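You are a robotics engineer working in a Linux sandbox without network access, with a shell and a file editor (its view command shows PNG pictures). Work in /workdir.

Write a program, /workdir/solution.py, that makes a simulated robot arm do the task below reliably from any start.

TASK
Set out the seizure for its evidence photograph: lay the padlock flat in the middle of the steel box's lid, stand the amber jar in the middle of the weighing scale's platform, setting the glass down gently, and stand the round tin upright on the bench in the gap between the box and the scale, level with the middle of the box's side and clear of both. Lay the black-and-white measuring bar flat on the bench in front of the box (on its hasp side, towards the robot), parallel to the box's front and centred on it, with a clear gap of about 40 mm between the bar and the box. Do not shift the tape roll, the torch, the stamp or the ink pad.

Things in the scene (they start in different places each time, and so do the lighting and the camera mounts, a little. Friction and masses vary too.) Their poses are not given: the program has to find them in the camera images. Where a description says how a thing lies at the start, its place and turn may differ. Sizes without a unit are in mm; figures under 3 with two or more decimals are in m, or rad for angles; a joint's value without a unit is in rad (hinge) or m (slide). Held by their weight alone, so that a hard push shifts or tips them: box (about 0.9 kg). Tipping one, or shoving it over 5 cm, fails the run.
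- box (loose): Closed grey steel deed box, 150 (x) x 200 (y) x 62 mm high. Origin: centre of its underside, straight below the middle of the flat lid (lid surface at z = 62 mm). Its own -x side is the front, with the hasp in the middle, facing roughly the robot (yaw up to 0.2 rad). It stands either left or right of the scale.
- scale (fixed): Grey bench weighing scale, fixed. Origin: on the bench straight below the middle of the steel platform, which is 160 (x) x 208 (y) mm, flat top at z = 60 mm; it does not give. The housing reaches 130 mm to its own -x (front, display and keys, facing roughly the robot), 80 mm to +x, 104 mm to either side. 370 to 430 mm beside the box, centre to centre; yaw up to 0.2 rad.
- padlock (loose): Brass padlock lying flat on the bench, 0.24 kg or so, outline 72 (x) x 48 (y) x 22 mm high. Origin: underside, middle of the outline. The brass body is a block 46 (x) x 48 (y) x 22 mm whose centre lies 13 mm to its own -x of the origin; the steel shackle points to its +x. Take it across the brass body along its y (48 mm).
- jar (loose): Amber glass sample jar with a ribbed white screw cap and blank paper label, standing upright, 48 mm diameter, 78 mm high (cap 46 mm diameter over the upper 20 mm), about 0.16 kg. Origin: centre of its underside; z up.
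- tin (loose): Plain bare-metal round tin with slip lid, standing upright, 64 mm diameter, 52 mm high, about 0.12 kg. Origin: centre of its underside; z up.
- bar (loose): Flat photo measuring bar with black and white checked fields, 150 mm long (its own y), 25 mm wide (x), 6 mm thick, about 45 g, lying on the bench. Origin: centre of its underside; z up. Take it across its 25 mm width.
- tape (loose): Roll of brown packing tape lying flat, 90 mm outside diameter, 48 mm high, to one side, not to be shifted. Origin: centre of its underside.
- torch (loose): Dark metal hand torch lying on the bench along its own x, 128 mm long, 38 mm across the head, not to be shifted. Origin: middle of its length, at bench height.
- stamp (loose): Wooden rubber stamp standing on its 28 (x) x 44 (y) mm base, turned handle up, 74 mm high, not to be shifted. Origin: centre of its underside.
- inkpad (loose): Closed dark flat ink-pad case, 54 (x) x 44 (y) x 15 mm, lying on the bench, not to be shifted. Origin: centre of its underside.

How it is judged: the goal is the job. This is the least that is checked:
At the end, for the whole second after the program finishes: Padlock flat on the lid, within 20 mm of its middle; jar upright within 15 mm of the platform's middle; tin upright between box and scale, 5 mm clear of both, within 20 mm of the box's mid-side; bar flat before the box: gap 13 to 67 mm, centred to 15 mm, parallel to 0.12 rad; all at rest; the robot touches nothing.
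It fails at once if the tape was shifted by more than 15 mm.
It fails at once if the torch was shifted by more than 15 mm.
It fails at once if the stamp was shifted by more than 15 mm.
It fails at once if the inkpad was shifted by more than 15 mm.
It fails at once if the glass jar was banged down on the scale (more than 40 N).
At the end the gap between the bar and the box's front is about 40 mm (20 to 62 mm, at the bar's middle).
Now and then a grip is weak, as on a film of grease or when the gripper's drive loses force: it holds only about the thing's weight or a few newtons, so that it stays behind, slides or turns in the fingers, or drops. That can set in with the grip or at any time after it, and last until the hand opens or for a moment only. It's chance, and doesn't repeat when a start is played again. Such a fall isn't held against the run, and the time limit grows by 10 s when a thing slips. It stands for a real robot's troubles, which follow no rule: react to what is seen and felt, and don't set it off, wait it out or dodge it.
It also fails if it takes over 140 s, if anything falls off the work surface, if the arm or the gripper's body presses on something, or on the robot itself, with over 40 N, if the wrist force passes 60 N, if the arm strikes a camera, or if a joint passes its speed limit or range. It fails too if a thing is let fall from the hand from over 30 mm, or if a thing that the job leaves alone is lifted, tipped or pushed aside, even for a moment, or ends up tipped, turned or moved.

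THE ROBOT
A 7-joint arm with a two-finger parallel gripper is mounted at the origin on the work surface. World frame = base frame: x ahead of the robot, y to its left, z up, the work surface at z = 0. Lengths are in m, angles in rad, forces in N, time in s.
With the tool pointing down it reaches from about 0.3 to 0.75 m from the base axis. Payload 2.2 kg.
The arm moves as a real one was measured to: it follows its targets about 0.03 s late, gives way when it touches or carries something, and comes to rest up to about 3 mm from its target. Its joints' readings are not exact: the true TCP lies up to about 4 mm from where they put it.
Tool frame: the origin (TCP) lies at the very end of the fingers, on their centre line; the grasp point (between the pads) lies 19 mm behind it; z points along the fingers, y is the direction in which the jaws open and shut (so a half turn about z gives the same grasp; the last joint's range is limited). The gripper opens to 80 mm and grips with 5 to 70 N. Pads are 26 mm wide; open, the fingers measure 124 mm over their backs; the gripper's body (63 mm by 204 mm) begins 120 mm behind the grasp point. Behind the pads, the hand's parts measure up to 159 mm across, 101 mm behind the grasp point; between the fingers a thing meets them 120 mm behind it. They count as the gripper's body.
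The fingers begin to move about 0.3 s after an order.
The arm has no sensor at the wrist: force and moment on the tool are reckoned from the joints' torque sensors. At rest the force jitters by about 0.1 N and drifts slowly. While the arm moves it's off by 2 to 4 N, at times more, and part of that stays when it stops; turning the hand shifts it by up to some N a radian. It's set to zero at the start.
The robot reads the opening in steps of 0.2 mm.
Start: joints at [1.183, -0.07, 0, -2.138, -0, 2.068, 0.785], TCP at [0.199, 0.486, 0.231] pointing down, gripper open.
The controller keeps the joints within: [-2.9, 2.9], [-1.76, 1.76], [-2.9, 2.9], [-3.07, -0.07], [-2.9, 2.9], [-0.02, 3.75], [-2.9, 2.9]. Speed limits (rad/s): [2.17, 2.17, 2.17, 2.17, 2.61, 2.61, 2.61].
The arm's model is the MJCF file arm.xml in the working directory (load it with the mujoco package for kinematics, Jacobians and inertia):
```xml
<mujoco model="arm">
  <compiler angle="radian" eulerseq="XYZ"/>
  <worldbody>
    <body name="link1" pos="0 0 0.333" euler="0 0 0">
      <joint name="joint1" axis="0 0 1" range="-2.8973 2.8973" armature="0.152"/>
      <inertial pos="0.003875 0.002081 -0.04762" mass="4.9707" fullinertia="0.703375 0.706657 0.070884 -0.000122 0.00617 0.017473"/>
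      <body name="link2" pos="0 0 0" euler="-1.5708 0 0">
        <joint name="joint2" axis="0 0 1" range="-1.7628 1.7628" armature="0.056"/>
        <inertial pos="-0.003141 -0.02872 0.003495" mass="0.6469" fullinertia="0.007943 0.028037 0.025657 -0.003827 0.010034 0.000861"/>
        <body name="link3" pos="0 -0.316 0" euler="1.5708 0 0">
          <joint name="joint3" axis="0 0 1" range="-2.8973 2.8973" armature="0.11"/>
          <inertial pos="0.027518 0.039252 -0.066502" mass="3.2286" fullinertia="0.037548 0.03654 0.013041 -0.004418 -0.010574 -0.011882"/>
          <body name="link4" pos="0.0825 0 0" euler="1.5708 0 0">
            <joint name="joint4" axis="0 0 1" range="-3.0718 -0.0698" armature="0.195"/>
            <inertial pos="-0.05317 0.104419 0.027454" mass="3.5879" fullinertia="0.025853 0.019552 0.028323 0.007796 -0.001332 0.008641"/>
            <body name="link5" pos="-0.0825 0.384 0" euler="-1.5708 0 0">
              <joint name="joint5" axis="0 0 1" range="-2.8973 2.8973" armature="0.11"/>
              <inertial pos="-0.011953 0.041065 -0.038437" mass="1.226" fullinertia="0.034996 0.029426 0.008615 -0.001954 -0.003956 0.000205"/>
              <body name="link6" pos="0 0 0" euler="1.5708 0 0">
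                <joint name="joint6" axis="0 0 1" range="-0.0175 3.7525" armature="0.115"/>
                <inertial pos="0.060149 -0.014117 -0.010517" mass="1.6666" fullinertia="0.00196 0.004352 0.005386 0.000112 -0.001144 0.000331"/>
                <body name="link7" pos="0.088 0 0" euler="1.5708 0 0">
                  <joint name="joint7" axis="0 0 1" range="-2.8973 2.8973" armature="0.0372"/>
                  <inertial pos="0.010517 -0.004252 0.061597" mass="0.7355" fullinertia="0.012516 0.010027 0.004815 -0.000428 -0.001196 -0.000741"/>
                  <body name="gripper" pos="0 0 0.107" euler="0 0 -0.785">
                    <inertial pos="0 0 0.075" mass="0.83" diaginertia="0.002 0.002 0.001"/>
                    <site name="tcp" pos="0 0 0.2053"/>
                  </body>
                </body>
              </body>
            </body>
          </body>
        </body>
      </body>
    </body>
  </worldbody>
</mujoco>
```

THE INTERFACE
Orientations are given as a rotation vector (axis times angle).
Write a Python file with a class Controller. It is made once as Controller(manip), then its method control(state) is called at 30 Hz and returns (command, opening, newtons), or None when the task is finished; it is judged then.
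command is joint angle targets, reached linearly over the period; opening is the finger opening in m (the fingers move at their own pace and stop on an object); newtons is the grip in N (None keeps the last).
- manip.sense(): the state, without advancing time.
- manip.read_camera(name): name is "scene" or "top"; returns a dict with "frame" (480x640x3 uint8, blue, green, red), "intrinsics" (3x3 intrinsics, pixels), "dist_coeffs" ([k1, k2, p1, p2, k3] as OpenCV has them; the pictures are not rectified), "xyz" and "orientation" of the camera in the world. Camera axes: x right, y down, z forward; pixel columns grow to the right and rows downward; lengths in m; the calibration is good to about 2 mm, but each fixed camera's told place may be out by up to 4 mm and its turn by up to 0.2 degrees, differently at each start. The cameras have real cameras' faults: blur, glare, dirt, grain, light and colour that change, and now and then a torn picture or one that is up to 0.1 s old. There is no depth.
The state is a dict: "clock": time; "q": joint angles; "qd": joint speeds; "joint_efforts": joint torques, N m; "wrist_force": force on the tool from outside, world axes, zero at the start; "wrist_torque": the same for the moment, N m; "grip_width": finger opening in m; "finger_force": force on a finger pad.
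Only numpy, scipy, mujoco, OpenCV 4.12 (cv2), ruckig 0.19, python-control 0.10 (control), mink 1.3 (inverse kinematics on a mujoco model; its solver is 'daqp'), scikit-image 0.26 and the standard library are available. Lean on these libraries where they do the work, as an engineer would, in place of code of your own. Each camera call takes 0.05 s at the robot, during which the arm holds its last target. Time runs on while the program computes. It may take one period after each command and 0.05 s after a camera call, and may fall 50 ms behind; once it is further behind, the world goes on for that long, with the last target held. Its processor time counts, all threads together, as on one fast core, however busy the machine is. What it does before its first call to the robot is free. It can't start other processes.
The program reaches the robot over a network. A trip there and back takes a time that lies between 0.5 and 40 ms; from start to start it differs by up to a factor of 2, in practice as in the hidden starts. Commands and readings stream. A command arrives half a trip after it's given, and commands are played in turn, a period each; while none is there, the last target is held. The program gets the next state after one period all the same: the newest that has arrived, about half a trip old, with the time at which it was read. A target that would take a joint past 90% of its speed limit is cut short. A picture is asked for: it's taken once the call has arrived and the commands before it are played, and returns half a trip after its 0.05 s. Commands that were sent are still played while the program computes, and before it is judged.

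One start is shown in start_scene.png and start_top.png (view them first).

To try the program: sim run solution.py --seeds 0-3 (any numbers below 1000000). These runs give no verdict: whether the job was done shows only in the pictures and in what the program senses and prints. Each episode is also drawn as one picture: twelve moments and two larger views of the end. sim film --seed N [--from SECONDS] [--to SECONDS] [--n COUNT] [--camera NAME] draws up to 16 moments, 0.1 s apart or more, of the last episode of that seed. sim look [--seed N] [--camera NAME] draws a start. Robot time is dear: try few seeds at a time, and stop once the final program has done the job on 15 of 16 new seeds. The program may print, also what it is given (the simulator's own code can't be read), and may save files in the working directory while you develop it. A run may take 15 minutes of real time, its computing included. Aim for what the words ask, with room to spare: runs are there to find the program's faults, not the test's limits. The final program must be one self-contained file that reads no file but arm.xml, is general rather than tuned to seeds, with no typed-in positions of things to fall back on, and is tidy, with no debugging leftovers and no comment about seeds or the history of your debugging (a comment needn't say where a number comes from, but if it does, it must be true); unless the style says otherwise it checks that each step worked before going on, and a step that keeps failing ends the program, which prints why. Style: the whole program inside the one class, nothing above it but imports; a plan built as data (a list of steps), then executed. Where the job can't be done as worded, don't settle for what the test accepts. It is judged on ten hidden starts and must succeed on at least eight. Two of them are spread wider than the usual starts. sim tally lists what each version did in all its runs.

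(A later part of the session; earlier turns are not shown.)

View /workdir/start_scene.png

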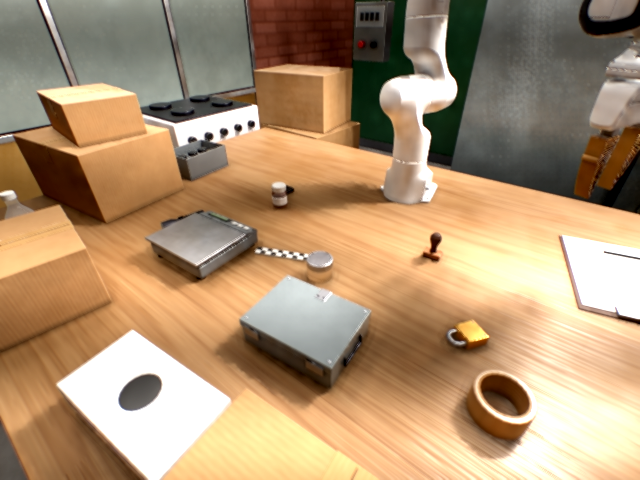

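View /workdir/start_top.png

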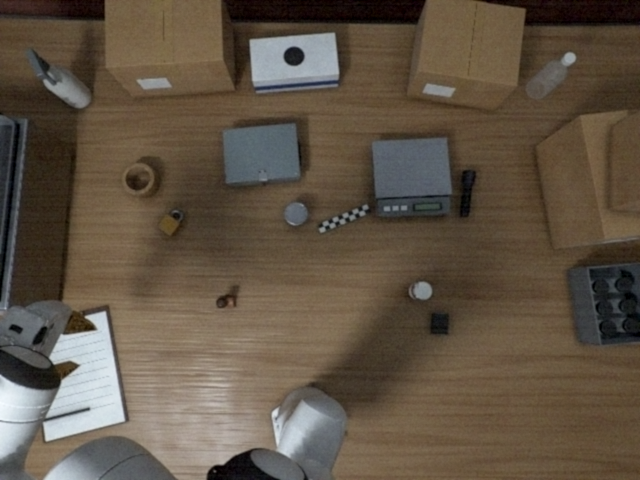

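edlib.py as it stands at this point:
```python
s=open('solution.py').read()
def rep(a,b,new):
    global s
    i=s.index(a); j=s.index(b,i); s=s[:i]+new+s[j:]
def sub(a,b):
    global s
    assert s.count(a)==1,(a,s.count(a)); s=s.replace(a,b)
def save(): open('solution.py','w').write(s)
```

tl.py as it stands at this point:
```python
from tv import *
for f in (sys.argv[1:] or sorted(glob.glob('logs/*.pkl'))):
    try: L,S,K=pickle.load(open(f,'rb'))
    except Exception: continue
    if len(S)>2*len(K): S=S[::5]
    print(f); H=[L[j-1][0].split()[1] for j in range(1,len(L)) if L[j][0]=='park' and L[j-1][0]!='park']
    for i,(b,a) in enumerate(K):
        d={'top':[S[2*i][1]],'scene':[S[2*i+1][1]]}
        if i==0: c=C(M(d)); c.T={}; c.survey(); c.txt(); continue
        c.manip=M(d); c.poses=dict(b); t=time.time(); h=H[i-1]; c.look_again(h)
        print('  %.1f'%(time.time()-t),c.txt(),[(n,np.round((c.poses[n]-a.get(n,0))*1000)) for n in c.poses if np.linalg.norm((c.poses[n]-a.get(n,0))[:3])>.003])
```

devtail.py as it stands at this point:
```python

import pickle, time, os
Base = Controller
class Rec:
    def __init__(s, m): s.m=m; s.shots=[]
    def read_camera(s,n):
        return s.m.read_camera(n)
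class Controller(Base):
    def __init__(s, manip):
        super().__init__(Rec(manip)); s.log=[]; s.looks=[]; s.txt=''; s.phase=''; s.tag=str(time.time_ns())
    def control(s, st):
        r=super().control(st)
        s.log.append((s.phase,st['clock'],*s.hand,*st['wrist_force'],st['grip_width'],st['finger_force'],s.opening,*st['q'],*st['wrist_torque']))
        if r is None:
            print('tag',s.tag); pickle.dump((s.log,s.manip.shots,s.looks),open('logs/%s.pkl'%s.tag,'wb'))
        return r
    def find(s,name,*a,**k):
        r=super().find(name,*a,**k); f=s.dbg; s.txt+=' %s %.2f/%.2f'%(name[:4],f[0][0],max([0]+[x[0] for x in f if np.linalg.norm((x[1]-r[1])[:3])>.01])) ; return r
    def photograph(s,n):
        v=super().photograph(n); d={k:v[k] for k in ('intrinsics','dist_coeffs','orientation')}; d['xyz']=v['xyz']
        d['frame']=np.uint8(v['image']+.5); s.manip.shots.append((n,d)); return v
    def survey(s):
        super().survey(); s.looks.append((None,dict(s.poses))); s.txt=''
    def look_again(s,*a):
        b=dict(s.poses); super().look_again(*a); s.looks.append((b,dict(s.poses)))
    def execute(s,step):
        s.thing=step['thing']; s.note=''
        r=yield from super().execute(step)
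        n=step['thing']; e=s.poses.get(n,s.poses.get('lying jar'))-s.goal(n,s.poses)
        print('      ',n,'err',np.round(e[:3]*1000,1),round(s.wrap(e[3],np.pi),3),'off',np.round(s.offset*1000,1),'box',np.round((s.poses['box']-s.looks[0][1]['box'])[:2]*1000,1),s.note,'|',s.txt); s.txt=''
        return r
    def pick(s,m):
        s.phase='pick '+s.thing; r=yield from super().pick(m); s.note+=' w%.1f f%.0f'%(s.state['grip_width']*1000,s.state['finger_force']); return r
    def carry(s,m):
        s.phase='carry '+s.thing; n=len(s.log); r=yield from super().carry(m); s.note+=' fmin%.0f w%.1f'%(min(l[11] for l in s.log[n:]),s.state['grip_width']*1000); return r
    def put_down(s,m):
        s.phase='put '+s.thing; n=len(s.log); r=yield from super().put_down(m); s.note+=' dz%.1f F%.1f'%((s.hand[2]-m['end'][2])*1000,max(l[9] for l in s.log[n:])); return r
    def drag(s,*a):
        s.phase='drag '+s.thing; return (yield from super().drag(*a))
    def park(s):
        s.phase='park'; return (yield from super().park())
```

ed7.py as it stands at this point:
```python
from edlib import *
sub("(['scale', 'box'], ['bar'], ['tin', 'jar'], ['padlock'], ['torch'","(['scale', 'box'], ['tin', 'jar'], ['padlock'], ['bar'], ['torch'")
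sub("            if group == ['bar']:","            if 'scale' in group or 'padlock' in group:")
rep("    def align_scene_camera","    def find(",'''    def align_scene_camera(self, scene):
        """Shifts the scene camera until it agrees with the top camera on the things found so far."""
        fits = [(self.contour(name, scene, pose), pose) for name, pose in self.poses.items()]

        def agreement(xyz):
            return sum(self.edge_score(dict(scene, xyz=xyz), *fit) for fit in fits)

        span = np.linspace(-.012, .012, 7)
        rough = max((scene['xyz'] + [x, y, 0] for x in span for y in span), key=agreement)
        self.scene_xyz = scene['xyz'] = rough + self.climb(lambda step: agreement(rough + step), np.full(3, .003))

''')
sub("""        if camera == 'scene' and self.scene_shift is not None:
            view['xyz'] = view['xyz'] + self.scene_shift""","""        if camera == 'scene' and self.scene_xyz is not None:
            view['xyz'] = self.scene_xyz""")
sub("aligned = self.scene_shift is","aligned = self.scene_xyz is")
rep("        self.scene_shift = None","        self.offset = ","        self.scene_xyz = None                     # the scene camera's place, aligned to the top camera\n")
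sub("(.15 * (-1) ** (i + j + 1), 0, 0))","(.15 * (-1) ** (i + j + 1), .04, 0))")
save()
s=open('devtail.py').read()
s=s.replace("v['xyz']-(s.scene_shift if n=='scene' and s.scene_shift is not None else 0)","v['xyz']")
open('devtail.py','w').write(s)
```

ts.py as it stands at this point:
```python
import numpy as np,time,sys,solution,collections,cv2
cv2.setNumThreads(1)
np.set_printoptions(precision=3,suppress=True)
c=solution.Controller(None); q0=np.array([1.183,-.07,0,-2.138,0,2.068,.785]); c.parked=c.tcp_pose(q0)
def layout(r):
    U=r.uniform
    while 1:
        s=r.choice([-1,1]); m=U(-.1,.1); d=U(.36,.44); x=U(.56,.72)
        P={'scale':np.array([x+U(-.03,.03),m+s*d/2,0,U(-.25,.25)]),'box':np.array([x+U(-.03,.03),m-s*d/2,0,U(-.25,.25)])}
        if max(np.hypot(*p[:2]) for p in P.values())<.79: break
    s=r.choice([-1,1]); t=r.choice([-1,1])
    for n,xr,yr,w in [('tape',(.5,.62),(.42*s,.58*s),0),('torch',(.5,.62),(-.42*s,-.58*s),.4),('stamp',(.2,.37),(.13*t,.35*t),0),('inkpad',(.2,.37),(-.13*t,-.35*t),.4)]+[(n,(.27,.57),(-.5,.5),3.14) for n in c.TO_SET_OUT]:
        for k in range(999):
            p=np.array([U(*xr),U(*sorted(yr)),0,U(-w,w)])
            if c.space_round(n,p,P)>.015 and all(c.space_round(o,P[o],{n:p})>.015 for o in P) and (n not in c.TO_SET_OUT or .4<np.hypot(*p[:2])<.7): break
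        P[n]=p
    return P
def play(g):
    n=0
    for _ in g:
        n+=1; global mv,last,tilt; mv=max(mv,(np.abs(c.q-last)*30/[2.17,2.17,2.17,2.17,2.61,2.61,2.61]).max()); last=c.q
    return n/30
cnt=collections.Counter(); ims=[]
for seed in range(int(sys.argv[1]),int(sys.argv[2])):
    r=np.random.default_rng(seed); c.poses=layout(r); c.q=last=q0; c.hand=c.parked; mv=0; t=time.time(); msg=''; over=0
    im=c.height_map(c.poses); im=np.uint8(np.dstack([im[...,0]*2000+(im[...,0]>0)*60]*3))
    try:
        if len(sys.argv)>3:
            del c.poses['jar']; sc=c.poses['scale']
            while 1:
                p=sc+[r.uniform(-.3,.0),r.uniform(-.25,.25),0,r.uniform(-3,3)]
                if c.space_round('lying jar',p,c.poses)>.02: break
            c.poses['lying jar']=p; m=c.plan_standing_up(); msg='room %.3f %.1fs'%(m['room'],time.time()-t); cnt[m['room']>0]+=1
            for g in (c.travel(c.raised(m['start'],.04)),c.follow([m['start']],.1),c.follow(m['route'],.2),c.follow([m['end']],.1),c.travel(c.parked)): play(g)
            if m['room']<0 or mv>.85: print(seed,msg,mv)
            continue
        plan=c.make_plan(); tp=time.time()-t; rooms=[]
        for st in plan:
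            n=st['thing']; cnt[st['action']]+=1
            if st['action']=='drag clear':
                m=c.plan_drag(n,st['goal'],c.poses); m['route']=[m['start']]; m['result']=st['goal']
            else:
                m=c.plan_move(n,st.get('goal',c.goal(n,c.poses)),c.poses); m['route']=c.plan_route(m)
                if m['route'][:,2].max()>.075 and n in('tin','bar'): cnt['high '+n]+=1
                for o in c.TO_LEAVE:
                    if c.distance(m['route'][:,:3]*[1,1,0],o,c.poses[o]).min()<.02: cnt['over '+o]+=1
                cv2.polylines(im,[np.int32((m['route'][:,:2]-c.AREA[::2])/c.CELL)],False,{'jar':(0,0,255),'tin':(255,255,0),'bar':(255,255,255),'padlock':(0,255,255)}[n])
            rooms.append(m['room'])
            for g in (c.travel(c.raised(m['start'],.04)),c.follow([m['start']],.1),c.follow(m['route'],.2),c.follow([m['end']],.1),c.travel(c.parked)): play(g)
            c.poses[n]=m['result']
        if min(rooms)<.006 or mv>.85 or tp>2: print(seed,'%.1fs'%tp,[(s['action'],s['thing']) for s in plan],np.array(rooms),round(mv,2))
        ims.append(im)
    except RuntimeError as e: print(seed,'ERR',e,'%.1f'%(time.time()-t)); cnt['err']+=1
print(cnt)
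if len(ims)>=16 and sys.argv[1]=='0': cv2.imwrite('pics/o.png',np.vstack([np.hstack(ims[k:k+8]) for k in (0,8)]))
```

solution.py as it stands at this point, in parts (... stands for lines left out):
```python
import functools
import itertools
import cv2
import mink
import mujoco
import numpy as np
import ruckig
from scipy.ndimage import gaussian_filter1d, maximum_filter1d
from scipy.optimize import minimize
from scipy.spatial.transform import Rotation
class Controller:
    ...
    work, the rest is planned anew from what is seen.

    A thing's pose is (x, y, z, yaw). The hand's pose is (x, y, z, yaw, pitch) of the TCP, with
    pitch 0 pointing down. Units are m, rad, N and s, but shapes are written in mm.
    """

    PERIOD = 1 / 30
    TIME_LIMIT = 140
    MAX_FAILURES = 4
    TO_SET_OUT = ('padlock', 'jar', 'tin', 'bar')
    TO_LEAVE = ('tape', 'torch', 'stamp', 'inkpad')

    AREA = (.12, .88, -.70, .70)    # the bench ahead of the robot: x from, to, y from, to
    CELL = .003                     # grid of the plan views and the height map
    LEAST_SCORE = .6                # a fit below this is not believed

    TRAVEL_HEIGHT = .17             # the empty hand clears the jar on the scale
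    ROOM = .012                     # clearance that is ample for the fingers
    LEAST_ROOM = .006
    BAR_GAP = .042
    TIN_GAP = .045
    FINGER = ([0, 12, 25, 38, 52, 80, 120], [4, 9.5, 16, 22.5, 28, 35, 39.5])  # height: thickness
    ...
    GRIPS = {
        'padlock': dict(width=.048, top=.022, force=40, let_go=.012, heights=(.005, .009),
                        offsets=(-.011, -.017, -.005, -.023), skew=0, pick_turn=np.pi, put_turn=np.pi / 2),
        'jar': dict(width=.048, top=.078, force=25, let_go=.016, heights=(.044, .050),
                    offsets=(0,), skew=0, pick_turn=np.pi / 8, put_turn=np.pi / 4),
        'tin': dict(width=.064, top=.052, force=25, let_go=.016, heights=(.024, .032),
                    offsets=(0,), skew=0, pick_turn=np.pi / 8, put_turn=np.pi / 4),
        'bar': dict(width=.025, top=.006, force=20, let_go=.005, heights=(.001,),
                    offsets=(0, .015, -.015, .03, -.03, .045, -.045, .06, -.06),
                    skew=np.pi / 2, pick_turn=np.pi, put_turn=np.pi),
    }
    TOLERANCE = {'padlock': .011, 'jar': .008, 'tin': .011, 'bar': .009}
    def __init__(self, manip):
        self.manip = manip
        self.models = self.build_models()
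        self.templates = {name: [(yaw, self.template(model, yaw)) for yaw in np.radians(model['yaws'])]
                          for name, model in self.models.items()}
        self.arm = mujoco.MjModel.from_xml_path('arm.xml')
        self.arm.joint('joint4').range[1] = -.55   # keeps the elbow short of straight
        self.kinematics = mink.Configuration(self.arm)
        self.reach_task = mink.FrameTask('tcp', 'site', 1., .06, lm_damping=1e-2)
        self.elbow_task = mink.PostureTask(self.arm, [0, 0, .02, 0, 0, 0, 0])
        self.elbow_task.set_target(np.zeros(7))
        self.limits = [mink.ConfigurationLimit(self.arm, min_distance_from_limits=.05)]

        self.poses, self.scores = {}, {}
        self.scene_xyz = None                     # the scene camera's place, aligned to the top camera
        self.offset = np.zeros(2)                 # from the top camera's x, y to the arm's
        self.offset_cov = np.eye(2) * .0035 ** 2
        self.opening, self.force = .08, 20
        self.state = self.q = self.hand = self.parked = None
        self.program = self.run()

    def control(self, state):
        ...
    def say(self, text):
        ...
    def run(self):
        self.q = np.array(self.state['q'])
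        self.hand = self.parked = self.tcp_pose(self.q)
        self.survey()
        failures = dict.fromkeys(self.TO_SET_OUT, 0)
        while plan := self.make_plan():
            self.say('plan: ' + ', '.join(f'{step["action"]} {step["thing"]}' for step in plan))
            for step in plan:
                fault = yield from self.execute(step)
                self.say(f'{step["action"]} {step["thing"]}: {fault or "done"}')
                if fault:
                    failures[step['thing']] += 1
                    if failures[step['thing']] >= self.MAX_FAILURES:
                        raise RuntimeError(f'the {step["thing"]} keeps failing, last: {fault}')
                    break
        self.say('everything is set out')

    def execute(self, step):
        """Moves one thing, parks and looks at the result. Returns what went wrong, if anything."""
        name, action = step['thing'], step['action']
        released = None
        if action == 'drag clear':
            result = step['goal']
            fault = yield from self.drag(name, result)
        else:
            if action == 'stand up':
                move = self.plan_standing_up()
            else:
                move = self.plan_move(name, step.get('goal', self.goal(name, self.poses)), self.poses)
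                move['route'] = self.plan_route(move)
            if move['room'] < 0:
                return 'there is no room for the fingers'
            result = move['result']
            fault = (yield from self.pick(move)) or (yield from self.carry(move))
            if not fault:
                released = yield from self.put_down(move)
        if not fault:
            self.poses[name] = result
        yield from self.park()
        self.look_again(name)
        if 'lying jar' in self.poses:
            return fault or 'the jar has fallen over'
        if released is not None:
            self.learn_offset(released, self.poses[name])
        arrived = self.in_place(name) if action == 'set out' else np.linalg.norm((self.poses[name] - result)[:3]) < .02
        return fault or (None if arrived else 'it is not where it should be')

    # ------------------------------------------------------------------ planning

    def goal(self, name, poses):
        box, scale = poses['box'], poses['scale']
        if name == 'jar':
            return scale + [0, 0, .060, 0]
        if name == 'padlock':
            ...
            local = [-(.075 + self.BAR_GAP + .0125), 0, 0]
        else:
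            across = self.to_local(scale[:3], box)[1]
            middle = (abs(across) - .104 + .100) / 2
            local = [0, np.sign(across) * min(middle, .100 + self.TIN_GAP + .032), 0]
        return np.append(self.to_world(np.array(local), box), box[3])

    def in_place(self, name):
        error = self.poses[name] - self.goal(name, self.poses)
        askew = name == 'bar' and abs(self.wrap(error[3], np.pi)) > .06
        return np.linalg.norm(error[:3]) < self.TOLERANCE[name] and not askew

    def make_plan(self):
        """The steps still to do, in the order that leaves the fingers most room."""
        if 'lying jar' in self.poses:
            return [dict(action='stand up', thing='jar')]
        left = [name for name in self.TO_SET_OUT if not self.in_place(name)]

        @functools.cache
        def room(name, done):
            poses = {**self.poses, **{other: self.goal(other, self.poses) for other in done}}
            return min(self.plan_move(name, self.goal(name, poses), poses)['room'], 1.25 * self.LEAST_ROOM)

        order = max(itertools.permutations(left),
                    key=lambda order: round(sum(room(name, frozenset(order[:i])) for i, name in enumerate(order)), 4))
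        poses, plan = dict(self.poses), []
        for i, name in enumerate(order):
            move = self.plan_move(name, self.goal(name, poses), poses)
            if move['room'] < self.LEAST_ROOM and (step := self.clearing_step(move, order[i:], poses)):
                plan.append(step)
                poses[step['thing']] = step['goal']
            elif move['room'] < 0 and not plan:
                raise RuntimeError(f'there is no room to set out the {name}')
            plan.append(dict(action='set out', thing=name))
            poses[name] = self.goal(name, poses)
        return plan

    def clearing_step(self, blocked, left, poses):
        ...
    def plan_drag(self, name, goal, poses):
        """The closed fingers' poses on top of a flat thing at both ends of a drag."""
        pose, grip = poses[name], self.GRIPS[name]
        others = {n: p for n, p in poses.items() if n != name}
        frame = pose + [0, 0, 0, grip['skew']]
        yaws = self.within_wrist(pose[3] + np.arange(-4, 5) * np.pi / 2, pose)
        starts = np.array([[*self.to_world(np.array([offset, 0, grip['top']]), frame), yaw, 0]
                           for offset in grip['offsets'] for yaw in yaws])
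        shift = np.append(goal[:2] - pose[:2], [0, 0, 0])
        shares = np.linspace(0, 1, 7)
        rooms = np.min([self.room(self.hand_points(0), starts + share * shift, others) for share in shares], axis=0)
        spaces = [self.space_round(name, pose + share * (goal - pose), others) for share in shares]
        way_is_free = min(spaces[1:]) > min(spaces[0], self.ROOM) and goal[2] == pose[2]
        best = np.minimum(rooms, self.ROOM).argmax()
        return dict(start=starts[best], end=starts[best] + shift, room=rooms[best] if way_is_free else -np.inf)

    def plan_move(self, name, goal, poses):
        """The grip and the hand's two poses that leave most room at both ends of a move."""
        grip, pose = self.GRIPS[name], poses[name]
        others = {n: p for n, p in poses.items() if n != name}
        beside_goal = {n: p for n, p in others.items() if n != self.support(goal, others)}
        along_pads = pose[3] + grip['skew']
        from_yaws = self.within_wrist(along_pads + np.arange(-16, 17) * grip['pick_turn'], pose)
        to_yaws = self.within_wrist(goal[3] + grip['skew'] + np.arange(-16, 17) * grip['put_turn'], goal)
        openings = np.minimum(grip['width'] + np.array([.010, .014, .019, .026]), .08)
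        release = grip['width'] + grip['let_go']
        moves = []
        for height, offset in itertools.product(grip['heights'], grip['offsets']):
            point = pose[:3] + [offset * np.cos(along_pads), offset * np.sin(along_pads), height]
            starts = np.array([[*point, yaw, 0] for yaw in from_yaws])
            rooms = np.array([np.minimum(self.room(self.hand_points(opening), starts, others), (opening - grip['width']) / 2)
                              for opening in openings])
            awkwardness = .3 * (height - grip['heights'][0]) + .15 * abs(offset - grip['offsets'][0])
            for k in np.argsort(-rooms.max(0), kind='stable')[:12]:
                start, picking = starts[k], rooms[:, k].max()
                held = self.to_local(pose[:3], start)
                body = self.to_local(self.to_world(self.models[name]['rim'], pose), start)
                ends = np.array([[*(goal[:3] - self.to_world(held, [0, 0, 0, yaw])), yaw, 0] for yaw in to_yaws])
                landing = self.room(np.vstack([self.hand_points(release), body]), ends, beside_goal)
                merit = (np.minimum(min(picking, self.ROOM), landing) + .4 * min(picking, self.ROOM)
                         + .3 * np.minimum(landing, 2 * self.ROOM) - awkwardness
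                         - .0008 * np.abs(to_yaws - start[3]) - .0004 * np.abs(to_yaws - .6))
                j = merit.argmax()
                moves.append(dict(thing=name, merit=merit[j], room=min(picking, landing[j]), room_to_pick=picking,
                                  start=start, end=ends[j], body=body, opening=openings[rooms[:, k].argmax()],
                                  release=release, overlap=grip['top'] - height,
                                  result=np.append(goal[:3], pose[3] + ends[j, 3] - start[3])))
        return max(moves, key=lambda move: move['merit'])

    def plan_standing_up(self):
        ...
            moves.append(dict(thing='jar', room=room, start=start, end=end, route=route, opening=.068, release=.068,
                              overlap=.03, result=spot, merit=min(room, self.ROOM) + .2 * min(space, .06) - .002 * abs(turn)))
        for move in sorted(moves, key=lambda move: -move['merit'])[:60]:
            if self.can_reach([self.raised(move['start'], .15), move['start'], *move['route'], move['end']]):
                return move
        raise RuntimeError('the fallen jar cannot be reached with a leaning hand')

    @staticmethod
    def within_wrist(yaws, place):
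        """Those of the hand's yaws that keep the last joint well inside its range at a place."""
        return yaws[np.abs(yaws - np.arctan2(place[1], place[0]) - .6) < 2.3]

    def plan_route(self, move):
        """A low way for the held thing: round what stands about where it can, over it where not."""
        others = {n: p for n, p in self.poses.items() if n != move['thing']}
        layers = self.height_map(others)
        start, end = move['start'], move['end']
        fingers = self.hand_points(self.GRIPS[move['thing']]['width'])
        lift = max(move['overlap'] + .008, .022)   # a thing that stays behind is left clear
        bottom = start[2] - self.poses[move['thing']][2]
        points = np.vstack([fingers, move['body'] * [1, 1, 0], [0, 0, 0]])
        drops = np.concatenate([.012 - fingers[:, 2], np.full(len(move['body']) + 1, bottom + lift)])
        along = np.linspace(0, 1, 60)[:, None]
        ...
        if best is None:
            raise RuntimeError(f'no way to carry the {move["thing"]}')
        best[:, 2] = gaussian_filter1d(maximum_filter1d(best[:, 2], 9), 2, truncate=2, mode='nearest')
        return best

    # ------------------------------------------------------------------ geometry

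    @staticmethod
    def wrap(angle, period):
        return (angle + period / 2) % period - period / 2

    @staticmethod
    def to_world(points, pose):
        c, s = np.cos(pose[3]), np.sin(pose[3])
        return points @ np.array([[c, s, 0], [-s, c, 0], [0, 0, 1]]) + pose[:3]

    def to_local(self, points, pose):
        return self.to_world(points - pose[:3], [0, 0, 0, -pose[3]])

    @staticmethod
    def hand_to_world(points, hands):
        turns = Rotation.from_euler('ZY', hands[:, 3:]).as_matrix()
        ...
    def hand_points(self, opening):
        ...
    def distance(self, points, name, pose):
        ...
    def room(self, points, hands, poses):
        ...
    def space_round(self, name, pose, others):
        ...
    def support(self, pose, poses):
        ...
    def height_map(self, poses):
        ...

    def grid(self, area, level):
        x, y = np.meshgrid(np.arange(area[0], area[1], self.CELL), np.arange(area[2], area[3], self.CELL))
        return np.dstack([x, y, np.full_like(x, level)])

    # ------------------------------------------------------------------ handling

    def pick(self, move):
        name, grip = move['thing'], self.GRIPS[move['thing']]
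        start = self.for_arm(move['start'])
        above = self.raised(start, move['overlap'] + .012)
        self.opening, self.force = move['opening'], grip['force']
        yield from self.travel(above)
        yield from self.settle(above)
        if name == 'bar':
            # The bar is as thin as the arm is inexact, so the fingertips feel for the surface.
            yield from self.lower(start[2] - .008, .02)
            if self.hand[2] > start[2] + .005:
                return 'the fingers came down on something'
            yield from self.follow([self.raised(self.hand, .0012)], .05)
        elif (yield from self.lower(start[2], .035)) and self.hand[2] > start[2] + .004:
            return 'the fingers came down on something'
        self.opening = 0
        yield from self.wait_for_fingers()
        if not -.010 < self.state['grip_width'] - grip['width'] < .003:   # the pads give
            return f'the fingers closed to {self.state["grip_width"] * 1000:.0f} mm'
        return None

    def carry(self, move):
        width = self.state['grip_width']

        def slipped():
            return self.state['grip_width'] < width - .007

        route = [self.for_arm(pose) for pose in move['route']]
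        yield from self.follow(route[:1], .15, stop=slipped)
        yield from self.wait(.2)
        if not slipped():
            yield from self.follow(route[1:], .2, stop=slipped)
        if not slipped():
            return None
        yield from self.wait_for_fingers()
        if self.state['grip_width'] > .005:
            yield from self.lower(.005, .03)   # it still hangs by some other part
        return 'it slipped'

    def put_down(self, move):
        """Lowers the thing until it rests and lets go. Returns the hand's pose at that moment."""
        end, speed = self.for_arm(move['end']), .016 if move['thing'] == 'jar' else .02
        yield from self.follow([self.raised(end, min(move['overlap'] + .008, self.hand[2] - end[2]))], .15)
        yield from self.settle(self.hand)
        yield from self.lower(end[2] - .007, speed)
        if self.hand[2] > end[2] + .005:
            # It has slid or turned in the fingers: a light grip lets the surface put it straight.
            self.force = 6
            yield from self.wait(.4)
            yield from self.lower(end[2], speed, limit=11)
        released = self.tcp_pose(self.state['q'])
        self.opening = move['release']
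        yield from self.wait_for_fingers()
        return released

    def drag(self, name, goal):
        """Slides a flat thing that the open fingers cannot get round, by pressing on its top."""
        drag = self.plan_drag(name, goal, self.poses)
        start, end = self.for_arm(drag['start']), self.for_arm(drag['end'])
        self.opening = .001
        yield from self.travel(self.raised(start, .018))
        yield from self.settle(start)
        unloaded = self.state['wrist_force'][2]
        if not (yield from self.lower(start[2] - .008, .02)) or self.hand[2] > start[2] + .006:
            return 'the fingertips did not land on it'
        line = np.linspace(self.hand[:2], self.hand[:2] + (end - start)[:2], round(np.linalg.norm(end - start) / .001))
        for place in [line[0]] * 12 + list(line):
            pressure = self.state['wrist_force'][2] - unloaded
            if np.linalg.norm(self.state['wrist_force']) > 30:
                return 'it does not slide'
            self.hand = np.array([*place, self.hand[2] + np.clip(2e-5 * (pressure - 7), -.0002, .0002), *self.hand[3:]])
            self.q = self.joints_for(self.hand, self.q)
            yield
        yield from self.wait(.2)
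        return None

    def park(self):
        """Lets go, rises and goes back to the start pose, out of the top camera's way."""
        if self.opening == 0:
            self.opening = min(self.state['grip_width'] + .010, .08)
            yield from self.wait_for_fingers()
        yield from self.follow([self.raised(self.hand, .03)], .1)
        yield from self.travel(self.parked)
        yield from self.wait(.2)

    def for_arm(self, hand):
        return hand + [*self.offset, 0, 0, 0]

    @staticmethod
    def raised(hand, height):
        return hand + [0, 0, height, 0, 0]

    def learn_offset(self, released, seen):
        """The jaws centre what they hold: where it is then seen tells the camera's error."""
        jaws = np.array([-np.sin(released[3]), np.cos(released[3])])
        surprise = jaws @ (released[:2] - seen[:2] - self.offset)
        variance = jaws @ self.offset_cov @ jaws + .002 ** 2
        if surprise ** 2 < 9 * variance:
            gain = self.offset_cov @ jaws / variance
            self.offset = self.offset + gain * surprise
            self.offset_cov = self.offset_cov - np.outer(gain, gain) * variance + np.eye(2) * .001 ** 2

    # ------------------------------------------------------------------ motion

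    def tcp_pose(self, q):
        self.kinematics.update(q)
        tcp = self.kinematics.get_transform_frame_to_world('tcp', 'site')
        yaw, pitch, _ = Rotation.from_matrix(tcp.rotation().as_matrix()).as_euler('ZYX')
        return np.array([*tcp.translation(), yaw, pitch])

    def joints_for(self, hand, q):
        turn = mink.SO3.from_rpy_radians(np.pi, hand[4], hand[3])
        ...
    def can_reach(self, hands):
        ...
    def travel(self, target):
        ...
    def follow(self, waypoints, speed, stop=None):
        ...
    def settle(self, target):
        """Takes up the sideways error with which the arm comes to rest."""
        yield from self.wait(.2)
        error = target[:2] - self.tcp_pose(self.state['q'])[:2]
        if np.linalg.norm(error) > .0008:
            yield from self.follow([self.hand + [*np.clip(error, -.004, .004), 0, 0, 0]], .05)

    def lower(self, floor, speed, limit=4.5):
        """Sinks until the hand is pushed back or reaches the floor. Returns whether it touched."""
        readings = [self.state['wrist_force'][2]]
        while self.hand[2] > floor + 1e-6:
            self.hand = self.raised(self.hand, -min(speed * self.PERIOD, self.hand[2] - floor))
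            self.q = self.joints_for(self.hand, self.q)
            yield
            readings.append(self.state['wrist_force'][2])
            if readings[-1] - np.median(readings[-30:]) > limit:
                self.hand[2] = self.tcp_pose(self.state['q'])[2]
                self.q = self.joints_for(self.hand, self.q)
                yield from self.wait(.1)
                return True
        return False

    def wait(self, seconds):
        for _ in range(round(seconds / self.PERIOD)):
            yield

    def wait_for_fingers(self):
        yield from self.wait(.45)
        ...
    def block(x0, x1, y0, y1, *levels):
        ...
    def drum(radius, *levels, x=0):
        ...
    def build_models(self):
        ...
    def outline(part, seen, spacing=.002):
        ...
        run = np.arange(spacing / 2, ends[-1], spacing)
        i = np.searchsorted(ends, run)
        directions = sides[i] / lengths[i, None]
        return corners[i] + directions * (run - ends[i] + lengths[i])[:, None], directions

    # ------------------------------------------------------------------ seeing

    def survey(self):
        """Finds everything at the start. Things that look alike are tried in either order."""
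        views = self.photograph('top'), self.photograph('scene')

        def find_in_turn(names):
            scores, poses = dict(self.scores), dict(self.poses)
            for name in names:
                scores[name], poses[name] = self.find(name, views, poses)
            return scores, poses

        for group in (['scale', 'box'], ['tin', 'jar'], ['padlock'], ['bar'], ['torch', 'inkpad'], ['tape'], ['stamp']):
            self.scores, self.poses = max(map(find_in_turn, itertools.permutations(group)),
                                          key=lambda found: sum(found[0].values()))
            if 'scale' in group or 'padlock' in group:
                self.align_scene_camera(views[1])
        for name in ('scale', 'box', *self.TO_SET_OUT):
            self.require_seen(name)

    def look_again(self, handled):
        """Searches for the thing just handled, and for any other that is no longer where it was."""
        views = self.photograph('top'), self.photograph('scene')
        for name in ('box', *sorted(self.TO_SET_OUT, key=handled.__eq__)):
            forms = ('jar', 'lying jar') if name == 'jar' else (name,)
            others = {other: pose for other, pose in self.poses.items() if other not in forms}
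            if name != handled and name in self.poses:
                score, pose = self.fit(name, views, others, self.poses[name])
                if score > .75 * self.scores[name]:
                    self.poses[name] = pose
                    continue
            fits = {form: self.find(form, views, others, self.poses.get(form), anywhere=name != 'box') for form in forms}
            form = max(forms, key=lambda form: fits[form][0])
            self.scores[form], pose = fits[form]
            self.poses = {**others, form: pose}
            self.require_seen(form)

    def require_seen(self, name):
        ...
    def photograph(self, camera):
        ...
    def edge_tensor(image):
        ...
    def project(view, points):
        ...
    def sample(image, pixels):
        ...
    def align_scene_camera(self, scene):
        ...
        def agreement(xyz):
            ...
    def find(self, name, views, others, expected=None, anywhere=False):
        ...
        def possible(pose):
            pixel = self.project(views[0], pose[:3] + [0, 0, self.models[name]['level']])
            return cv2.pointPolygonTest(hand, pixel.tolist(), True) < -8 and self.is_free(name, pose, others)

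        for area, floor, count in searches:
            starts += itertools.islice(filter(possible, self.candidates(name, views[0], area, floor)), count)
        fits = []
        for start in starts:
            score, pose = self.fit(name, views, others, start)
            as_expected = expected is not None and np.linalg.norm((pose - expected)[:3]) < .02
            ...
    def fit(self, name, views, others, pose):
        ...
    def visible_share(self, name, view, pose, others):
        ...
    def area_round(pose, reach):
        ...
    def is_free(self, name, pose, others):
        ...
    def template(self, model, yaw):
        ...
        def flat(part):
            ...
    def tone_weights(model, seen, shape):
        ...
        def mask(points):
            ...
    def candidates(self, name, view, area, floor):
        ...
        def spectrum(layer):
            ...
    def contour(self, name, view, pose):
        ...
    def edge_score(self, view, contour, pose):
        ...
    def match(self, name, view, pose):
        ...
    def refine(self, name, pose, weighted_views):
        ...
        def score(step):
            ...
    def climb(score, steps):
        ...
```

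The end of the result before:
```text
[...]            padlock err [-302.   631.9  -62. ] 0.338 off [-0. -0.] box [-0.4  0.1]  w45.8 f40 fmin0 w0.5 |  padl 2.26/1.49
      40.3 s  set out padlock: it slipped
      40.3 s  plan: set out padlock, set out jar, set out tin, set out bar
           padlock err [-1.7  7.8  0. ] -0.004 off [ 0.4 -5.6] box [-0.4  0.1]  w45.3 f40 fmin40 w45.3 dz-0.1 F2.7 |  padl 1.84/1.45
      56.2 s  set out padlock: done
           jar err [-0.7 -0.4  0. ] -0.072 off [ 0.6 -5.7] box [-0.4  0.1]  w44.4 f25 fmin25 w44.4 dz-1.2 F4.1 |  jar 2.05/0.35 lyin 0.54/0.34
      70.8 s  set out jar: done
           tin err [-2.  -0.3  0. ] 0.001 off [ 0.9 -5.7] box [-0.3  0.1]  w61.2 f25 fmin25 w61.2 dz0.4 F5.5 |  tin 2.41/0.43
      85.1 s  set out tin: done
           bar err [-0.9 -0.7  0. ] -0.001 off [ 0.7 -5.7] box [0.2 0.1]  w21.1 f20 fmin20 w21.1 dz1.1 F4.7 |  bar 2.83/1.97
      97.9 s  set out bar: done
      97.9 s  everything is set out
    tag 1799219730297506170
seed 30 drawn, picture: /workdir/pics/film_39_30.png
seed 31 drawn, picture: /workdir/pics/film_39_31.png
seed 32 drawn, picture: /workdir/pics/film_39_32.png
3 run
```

```bash
cd /workdir; sim film --seed 31 --from 10 --to 16 --n 12 --camera top
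```

View /workdir/pics/film_39_31.png

```text
picture: /workdir/pics/part_0_31.png
```

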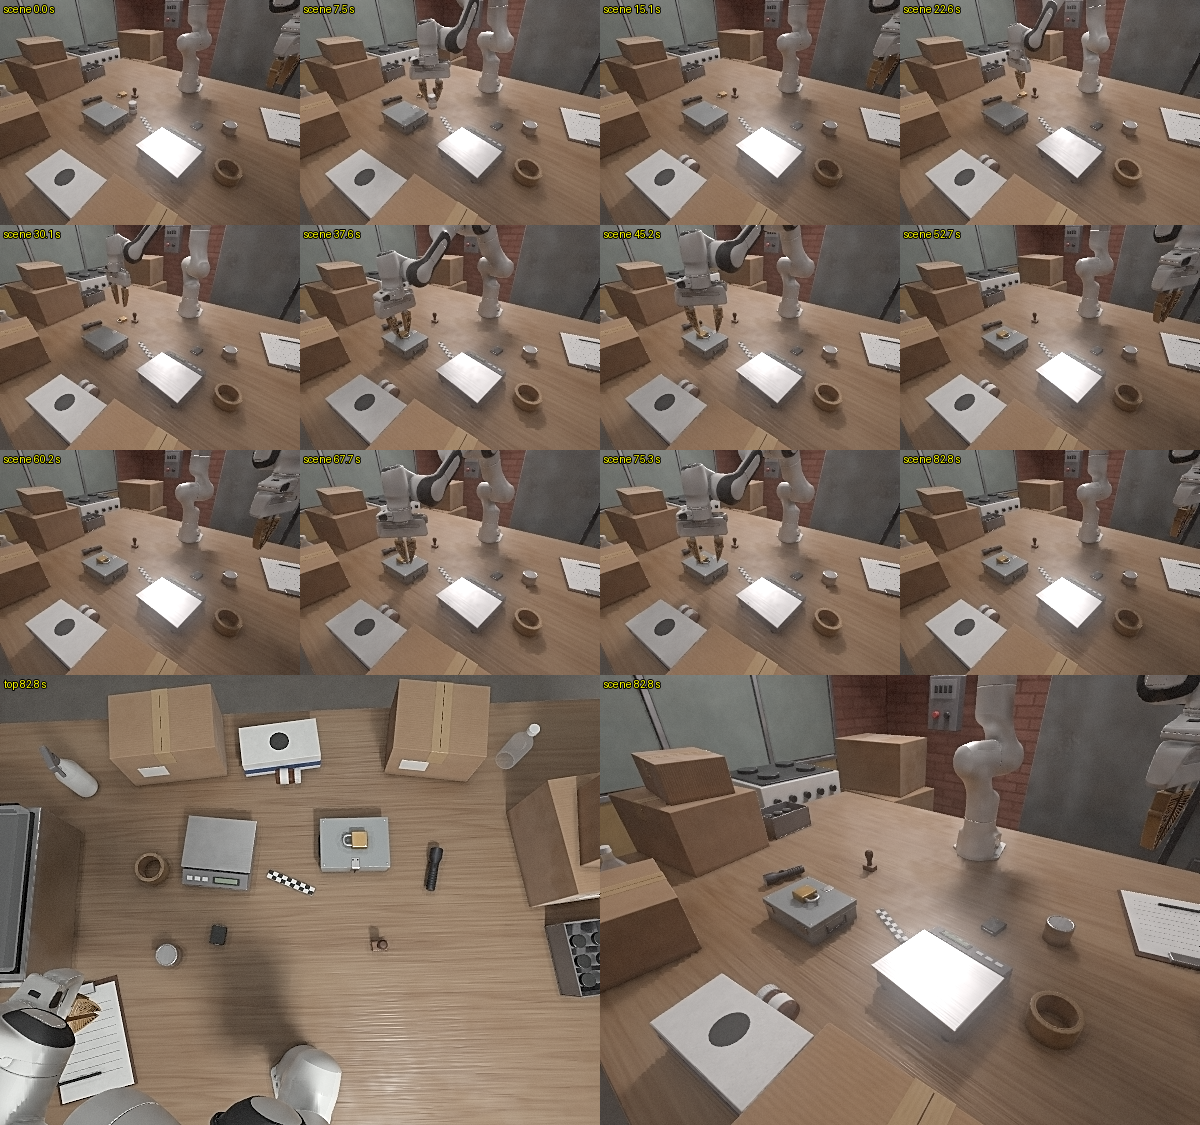

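```bash
cd /workdir; python - <<'E'
import pickle,glob,numpy as np,itertools
np.set_printoptions(precision=1,suppress=True,linewidth=250)
F={'padlock':40,'jar':25,'tin':25,'bar':20}; n=0
for f in sorted(glob.glob('logs/*.pkl'))[4:]:
    try: L=pickle.load(open(f,'rb'))[0]
    except Exception: continue
    for k,g in itertools.groupby(L,key=lambda l:l[0].replace('put','carry')):
        if not k.startswith('carry'): continue
        A=np.array([l[1:] for l in g]); A=A[A[:,11]==0]; n+=1
        bad=np.nonzero((A[:,10]<.85*F[k.split()[1]])|(np.abs(A[:,9]-A[0,9])>.0005))[0]
        if len(bad):
            i=max(bad[0]-2,0); print(f[-10:-4],k,'at %.1f of %.1f'%(A[bad[0],0]-A[0,0],A[-1,0]-A[0,0])); print('  F',A[i:i+26,10]); print('  w',A[i:i+26,9]*1000); print('  z',A[i:i+26,3]*1000)
print(n)
E
```

```text
406842 carry padlock at 0.0 of 6.7
  F [39.7 40.  40.  40.  40.  40.  40.  40.  40.  40.  40.  40.  40.  40.  40.  40.  40.  40.  40.  40.  40.  40.  40.  40.  40.  40. ]
  w [46.  45.3 45.3 45.3 45.3 45.3 45.3 45.3 45.3 45.3 45.3 45.3 45.3 45.3 45.3 45.3 45.3 45.3 45.3 45.3 45.3 45.3 45.3 45.3 45.3 45.3]
  z [ 5.   5.2  5.8  6.8  8.4 10.7 13.4 16.4 19.4 22.5 25.2 27.6 29.4 30.6 31.3 31.5 31.6 31.6 31.6 31.6 31.6 31.6 31.6 31.6 31.6 31.7]
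703084 carry tin at 0.0 of 1.4
  F [25.  13.8  6.8  5.8  5.5  5.4  5.4  5.4  5.4  5.4  5.4  5.4  5.4  5.4  0.   0.   0.   0.   0.   0.   0.   0.   0.   0.   0.   0. ]
  w [61.8 61.9 62.8 63.  63.  63.  63.  62.8 62.8 62.6 62.5 62.3 61.8 60.7 55.7 49.  42.4 35.8 29.  22.4 15.8  9.1  4.5  2.1  1.1  0.5]
  z [24.  24.2 24.8 25.8 27.4 29.8 32.7 36.1 39.7 43.4 47.1 50.5 53.6 56.1 57.9 59.1 59.7 59.9 60.  60.  60.  60.  60.  60.  60.  60. ]
370705 carry tin at 0.1 of 5.6
  F [25.  25.  16.  13.5 13.  12.8 12.8 12.8 12.8 25.  25.  25.  25.  25.  25.  25.  25.  25.  25.  25.  25.  25.  25.  25.  25.  25. ]
  w [61.8 61.8 61.8 62.1 62.1 62.1 62.1 61.9 61.9 60.9 60.9 60.9 60.9 60.9 60.9 60.9 60.9 60.9 60.9 60.9 60.9 60.9 60.9 60.9 60.9 60.9]
  z [24.  24.2 24.8 25.8 27.4 29.8 32.7 36.1 39.7 43.4 47.1 50.5 53.6 56.1 57.9 59.1 59.7 59.9 60.  60.  60.  60.  60.  60.  60.  60. ]
506170 carry padlock at 0.0 of 1.3
  F [40.  22.7 14.2 12.6 12.3 12.2 12.1 12.1 12.1 12.1 12.1 12.1  0.2  0.   0.   0.   0.   0.   0.   0.   0.   0.   0.   0.   0.   0. ]
  w [45.8 46.  46.7 46.9 46.9 46.9 46.9 46.7 46.7 46.4 45.8 44.9 40.5 33.8 27.  20.4 13.8  7.3  3.6  1.8  0.9  0.5  0.5  0.5  0.5  0.5]
  z [ 5.   5.2  5.8  6.8  8.4 10.7 13.3 16.2 19.1 22.  24.6 26.8 28.4 29.3 29.8 30.  30.  30.  30.  30.  30.  30.  30.  30.  30.  30. ]
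330360 carry padlock at 0.0 of 1.5
  F [40.  40.3 14.4 10.5  9.7  9.5  9.5  9.5  9.5  9.5  9.5  3.2  0.   0.   0.   0.   0.   0.   0.   0.   0.   0.   0.   0.   0.   0. ]
  w [45.8 45.3 46.5 47.1 47.1 47.1 47.1 47.1 46.9 46.5 45.8 43.1 36.5 29.7 23.1 16.5  9.8  4.8  2.3  1.3  0.5  0.5  0.5  0.5  0.5  0.5]
  z [ 5.   5.2  5.8  6.8  8.4 10.8 13.8 17.4 21.5 26.  30.6 35.2 39.7 43.8 47.4 50.4 52.7 54.3 55.3 55.8 56.  56.  56.  56.  56.  56. ]
42
```

```bash
cd /workdir; cat > ed9.py <<'E'
from edlib import *
sub("    TIME_LIMIT = 140\n","")
sub("LEAST_SCORE = .6  ","LEAST_SCORE = 1.0 ")
sub("self.state = self.q = self.hand = self.parked = None","self.state = self.q = self.hand = self.parked = self.held_width = None")
sub("        self.survey()\n        failures","        yield from self.look(self.survey)\n        failures")
sub("""                self.say(f'{step["action"]} {step["thing"]}: {fault or "done"}')""","""                self.say(f'{step["action"]} {step["thing"]}: {fault or "done"}')""")
sub("        self.say('everything is set out')","""        errors = (f'{name} {np.linalg.norm(self.error(name)[:2]) * 1000:.0f} mm' for name in self.TO_SET_OUT)
        self.say('everything is set out; seen off its place by: ' + ', '.join(errors))""")
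rep("    def execute(self","    # ------------------------------------------------------------------ planning",'''    def execute(self, step):
        """Moves one thing, parks and looks at the result. Returns what went wrong, if anything."""
        name, action = step['thing'], step['action']
        if action == 'drag clear':
            move = self.plan_drag(name, step['goal'], self.poses)
        elif action == 'stand up':
            move = self.plan_standing_up()
        else:
            move = self.plan_move(name, step.get('goal', self.goal(name, self.poses)), self.poses)
            move['route'] = self.plan_route(move)
        if move['room'] < 0:
            return 'there is no room for the fingers'
        if action == 'drag clear':
            fault = yield from self.drag(move)
        else:
            fault = (yield from self.pick(move)) or (yield from self.carry(move)) or (yield from self.put_down(move))
        if not fault:
            self.poses[name] = move['result']
        yield from self.park()
        yield from self.look(lambda: self.look_again(name))
        if 'lying jar' in self.poses:
            return fault or 'the jar has fallen over'
        if 'released' in move:
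            self.learn_offset(move['released'], self.poses[name])
        arrived = self.in_place(name) if action == 'set out' else self.near(self.poses[name], move['result'])
        return fault or (None if arrived else 'it is not where it should be')

''')
rep("    def in_place(self","    def make_plan",'''    def error(self, name):
        return self.poses[name] - self.goal(name, self.poses)

    def in_place(self, name):
        error = self.error(name)
        askew = name == 'bar' and abs(np.sin(error[3])) > .06
        return np.linalg.norm(error[:3]) < self.TOLERANCE[name] and not askew

''')
rep("    @staticmethod\n    def wrap(","    @staticmethod\n    def to_world",'''    @staticmethod
    def near(pose, other):
        return np.linalg.norm((pose - other)[:3]) < .02

''')
sub("expected is not None and np.linalg.norm((pose - expected)[:3]) < .02","expected is not None and self.near(pose, expected)")
rep("            return min(self.plan_move(name","        poses, plan =",'''            return self.plan_move(name, self.goal(name, poses), poses)['room']

        def merit(order):
            # The first grip needs most room, as the camera's error is still unknown then.
            rooms = np.array([room(name, frozenset(order[:i])) for i, name in enumerate(order)])
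            return round(np.minimum(rooms, 1.25 * self.LEAST_ROOM).sum() + .3 * np.minimum(rooms[:1], self.ROOM).sum(), 4)

        order = max(itertools.permutations(left), key=merit)
''')
sub("return dict(start=starts[best], end=starts[best] + shift, room=rooms[best] if way_is_free else -np.inf)",
    "return dict(start=starts[best], end=starts[best] + shift, result=goal,\n                    room=rooms[best] if way_is_free else -np.inf)")
sub("""            for k in np.argsort(-rooms.max(0), kind='stable')[:12]:
                start, picking = starts[k], rooms[:, k].max()
""","""            for start, room in zip(starts, rooms.T):
                picking = room.max()
""")
sub("openings[rooms[:, k].argmax()]","openings[room.argmax()]")
sub("""                         - .0008 * np.abs(to_yaws - start[3]) - .0004 * np.abs(to_yaws - .6))
""","""                         - .0008 * np.abs(to_yaws - start[3]) - .0004 * np.abs(to_yaws - .6)
                         + 1.5 * (self.doubt(to_yaws) - self.doubt(start[3])))
""")
sub('''"""The grip and the hand's two poses that leave most room at both ends of a move."""''','''"""The grip and the hand's two poses that leave most room at both ends of a move.

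        Given the choice, the jaws close along the direction in which the camera's error is known
        best, and open along the one in which there is most to learn about it.
        """''')
rep("    def pick(self","    def for_arm",'''    def pick(self, move):
        name, grip = move['thing'], self.GRIPS[move['thing']]
        start = self.for_arm(move['start'])
        self.opening, self.force = move['opening'], grip['force']
        yield from self.travel(self.raised(start, move['overlap'] + .012))
        yield from self.settle(start)
        if name == 'bar':
            # The bar is as thin as the arm is inexact, so the fingertips feel for the surface.
            yield from self.lower(start[2] - .008, .02)
        else:
            yield from self.lower(start[2], .035)
        if self.hand[2] > start[2] + .005:
            jaws = self.jaw_direction(start[3])
            self.offset_cov += np.outer(jaws, jaws) * .004 ** 2
            return 'the fingers came down on something'
        if name == 'bar':
            yield from self.follow([self.raised(self.hand, .0012)], .05)
        self.opening = 0
        yield from self.wait_for_fingers()
        width = self.state['grip_width']
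        if not -.010 < width - grip['width'] < .003:   # the pads give
            return f'the fingers closed to {width * 1000:.0f} mm'
        self.held_width = width
        return None

    def lost(self):
        return self.held_width is not None and self.state['grip_width'] < self.held_width - .007

    def grip_is_weak(self):
        return self.state['finger_force'] < .7 * self.force

    def carry(self, move):
        """Lifts the thing and takes it over its goal, or down to the bench if the grip turns weak."""
        name = move['thing']
        route = np.array([self.for_arm(pose) for pose in move['route']])
        yield from self.follow(route[:1], .15, stop=self.lost)
        yield from self.wait(.2)
        yield from self.follow(route[1:], .2, stop=lambda: self.lost() or self.grip_is_weak())
        if self.grip_is_weak() and not self.lost() and name in self.poses:
            turn = self.hand[3] - move['start'][3]
            held = self.to_local(self.poses[name][:3], move['start'])
            below = np.array([*self.to_world(held, self.hand)[:2], 0, self.poses[name][3] + turn])
            if self.space_round(name, below, {n: p for n, p in self.poses.items() if n != name}) > 3 * self.ROOM:
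                yield from self.lower(-held[2], .04)
                return 'the grip was weak'
        passed = np.linalg.norm(route - self.hand, axis=1).argmin()
        yield from self.follow(route[passed:], .2, stop=self.lost)
        if not self.lost():
            return None
        yield from self.wait_for_fingers()
        if self.state['grip_width'] > .005:   # it still hangs by some other part
            self.held_width = self.state['grip_width']
            yield from self.lower(.005, .03)
        return 'it slipped'

    def put_down(self, move):
        """Lowers the thing until it rests and lets go, noting the hand's pose at that moment."""
        end, speed = self.for_arm(move['end']), .016 if move['thing'] == 'jar' else .02
        above = self.raised(end, min(move['overlap'] + .008, self.hand[2] - end[2]))
        yield from self.follow([above], .15, stop=self.lost)
        yield from self.settle(end)
        yield from self.lower(end[2] - .007, speed)
        if self.hand[2] > end[2] + .005:
            # It has slid or turned in the fingers: a light grip lets the surface put it straight.
            self.force = 6
            yield from self.wait(.4)
            yield from self.lower(end[2], speed, limit=11)
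        if self.lost():
            return 'it slipped'
        move['released'] = self.tcp_pose(self.state['q'])
        yield from self.let_go(move['release'])
        return None

    def let_go(self, opening):
        self.opening, self.held_width = min(opening, .08), None
        yield from self.wait_for_fingers()

    def drag(self, move):
        """Slides a flat thing that the open fingers cannot get round, by pressing on its top."""
        start, end = self.for_arm(move['start']), self.for_arm(move['end'])
        self.opening = .001
        yield from self.travel(self.raised(start, .018))
        yield from self.settle(start)
        unloaded = self.state['wrist_force'][2]
        yield from self.lower(start[2] - .008, .02)
        if abs(self.hand[2] - start[2]) > .007:
            return 'the fingertips did not land on it'
        line = np.linspace(self.hand[:2], self.hand[:2] + (end - start)[:2], round(np.linalg.norm(end - start) / .001))
        for place in [line[0]] * 12 + list(line):
            if np.linalg.norm(self.state['wrist_force']) > 30:
                return 'it does not slide'
            excess = self.state['wrist_force'][2] - unloaded - self.DRAG_FORCE
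            self.hand = np.array([*place, self.hand[2] + np.clip(2e-5 * excess, -.0002, .0002), *self.hand[3:]])
            self.q = self.joints_for(self.hand, self.q)
            yield
        yield from self.wait(.2)
        return None

    def park(self):
        """Lets go, rises and goes back to the start pose, out of the top camera's way."""
        if self.opening == 0:
            yield from self.let_go(self.state['grip_width'] + .014)
        yield from self.follow([self.raised(self.hand, .03)], .1)
        yield from self.travel(self.parked)
        yield from self.wait(.2)

''')
sub("    BAR_GAP =","    DRAG_FORCE = 7\n    BAR_GAP =")
sub("    def learn_offset(self",'''    @staticmethod
    def jaw_direction(yaw):
        return np.stack([-np.sin(yaw), np.cos(yaw)], axis=-1)

    def doubt(self, yaw):
        """Standard deviation of the camera's remaining error along the jaws."""
        jaws = self.jaw_direction(yaw)
        return np.sqrt((jaws @ self.offset_cov * jaws).sum(-1))

    def learn_offset(self''')
sub("jaws = np.array([-np.sin(released[3]), np.cos(released[3])])","jaws = self.jaw_direction(released[3])")
sub("variance = jaws @ self.offset_cov @ jaws + .002 ** 2","variance = self.doubt(released[3]) ** 2 + .002 ** 2")
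rep("    def lower(self","    def wait(self",'''    def lower(self, floor, speed, limit=4.5):
        """Sinks until the hand is pushed back, reaches the floor or loses what it holds."""
        readings = [self.state['wrist_force'][2]]
        while self.hand[2] > floor + 1e-6 and not self.lost():
            self.hand = self.raised(self.hand, -min(speed * self.PERIOD, self.hand[2] - floor))
            self.q = self.joints_for(self.hand, self.q)
            yield
            readings.append(self.state['wrist_force'][2])
            if readings[-1] - np.median(readings[-60:]) > limit:
                self.hand[2] = self.tcp_pose(self.state['q'])[2]
                self.q = self.joints_for(self.hand, self.q)
                yield from self.wait(.1)
                return

''')
sub("    def survey(self):",'''    def look(self, search):
        """Repeats a search of fresh pictures until there is nothing that it cannot make out."""
        for _ in range(3):
            missing = search()
            if missing is None:
                return
            yield from self.wait(.7)
        raise RuntimeError(f'the {missing} is not to be seen within reach')

    def survey(self):''')
sub('''"""Finds everything at the start. Things that look alike are tried in either order."""
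''','''"""Finds everything, trying things that look alike in either order. Returns one it missed."""
        self.poses, self.scores, self.scene_xyz = {}, {}, None
''')
sub("""        for name in ('scale', 'box', *self.TO_SET_OUT):
            self.require_seen(name)
""","""        return next((n for n in ('scale', 'box', *self.TO_SET_OUT) if self.scores[n] < self.LEAST_SCORE), None)
""")
sub('''"""Searches for the thing just handled, and for any other that is no longer where it was."""''','''"""Searches for the thing just handled and any other that has moved. Returns one it missed."""''')
rep("            self.scores[form], pose = fits[form]","    def photograph",'''            score, pose = fits[form]
            if score < self.LEAST_SCORE:
                return name
            self.scores[form], self.poses = score, {**others, form: pose}
        return None

''')
save()
s=open('devtail.py').read()
s=s.replace("super().survey(); s.looks.append((None,dict(s.poses))); s.txt=''","r=super().survey(); s.looks.append((None,dict(s.poses))); s.txt=''; print('scores',{k:round(float(v),1) for k,v in s.scores.items()}); return r")
s=s.replace("super().look_again(*a); s.looks.append((b,dict(s.poses)))","r=super().look_again(*a); s.looks.append((b,dict(s.poses))); return r")
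s=s.replace("round(s.wrap(e[3],np.pi),3)","round(np.sin(e[3]),3)")
open('devtail.py','w').write(s)
E
python ed9.py; sed -i 's/min(rooms)<.006/min(rooms)<.0059/' ts.py; export OMP_NUM_THREADS=1; python ts.py 100 160 >a.txt & python ts.py 160 220 > b.txt & python ts.py 220 280 ; wait; cat a.txt b.txt
```

```text
Counter({'set out': 240, 'high tin': 15, 'high bar': 6, 'drag clear': 1})
Counter({'set out': 239, 'high tin': 17, 'high bar': 11, 'drag clear': 5})
Counter({'set out': 240, 'high tin': 13, 'high bar': 6, 'drag clear': 3, 'over inkpad': 1})
```

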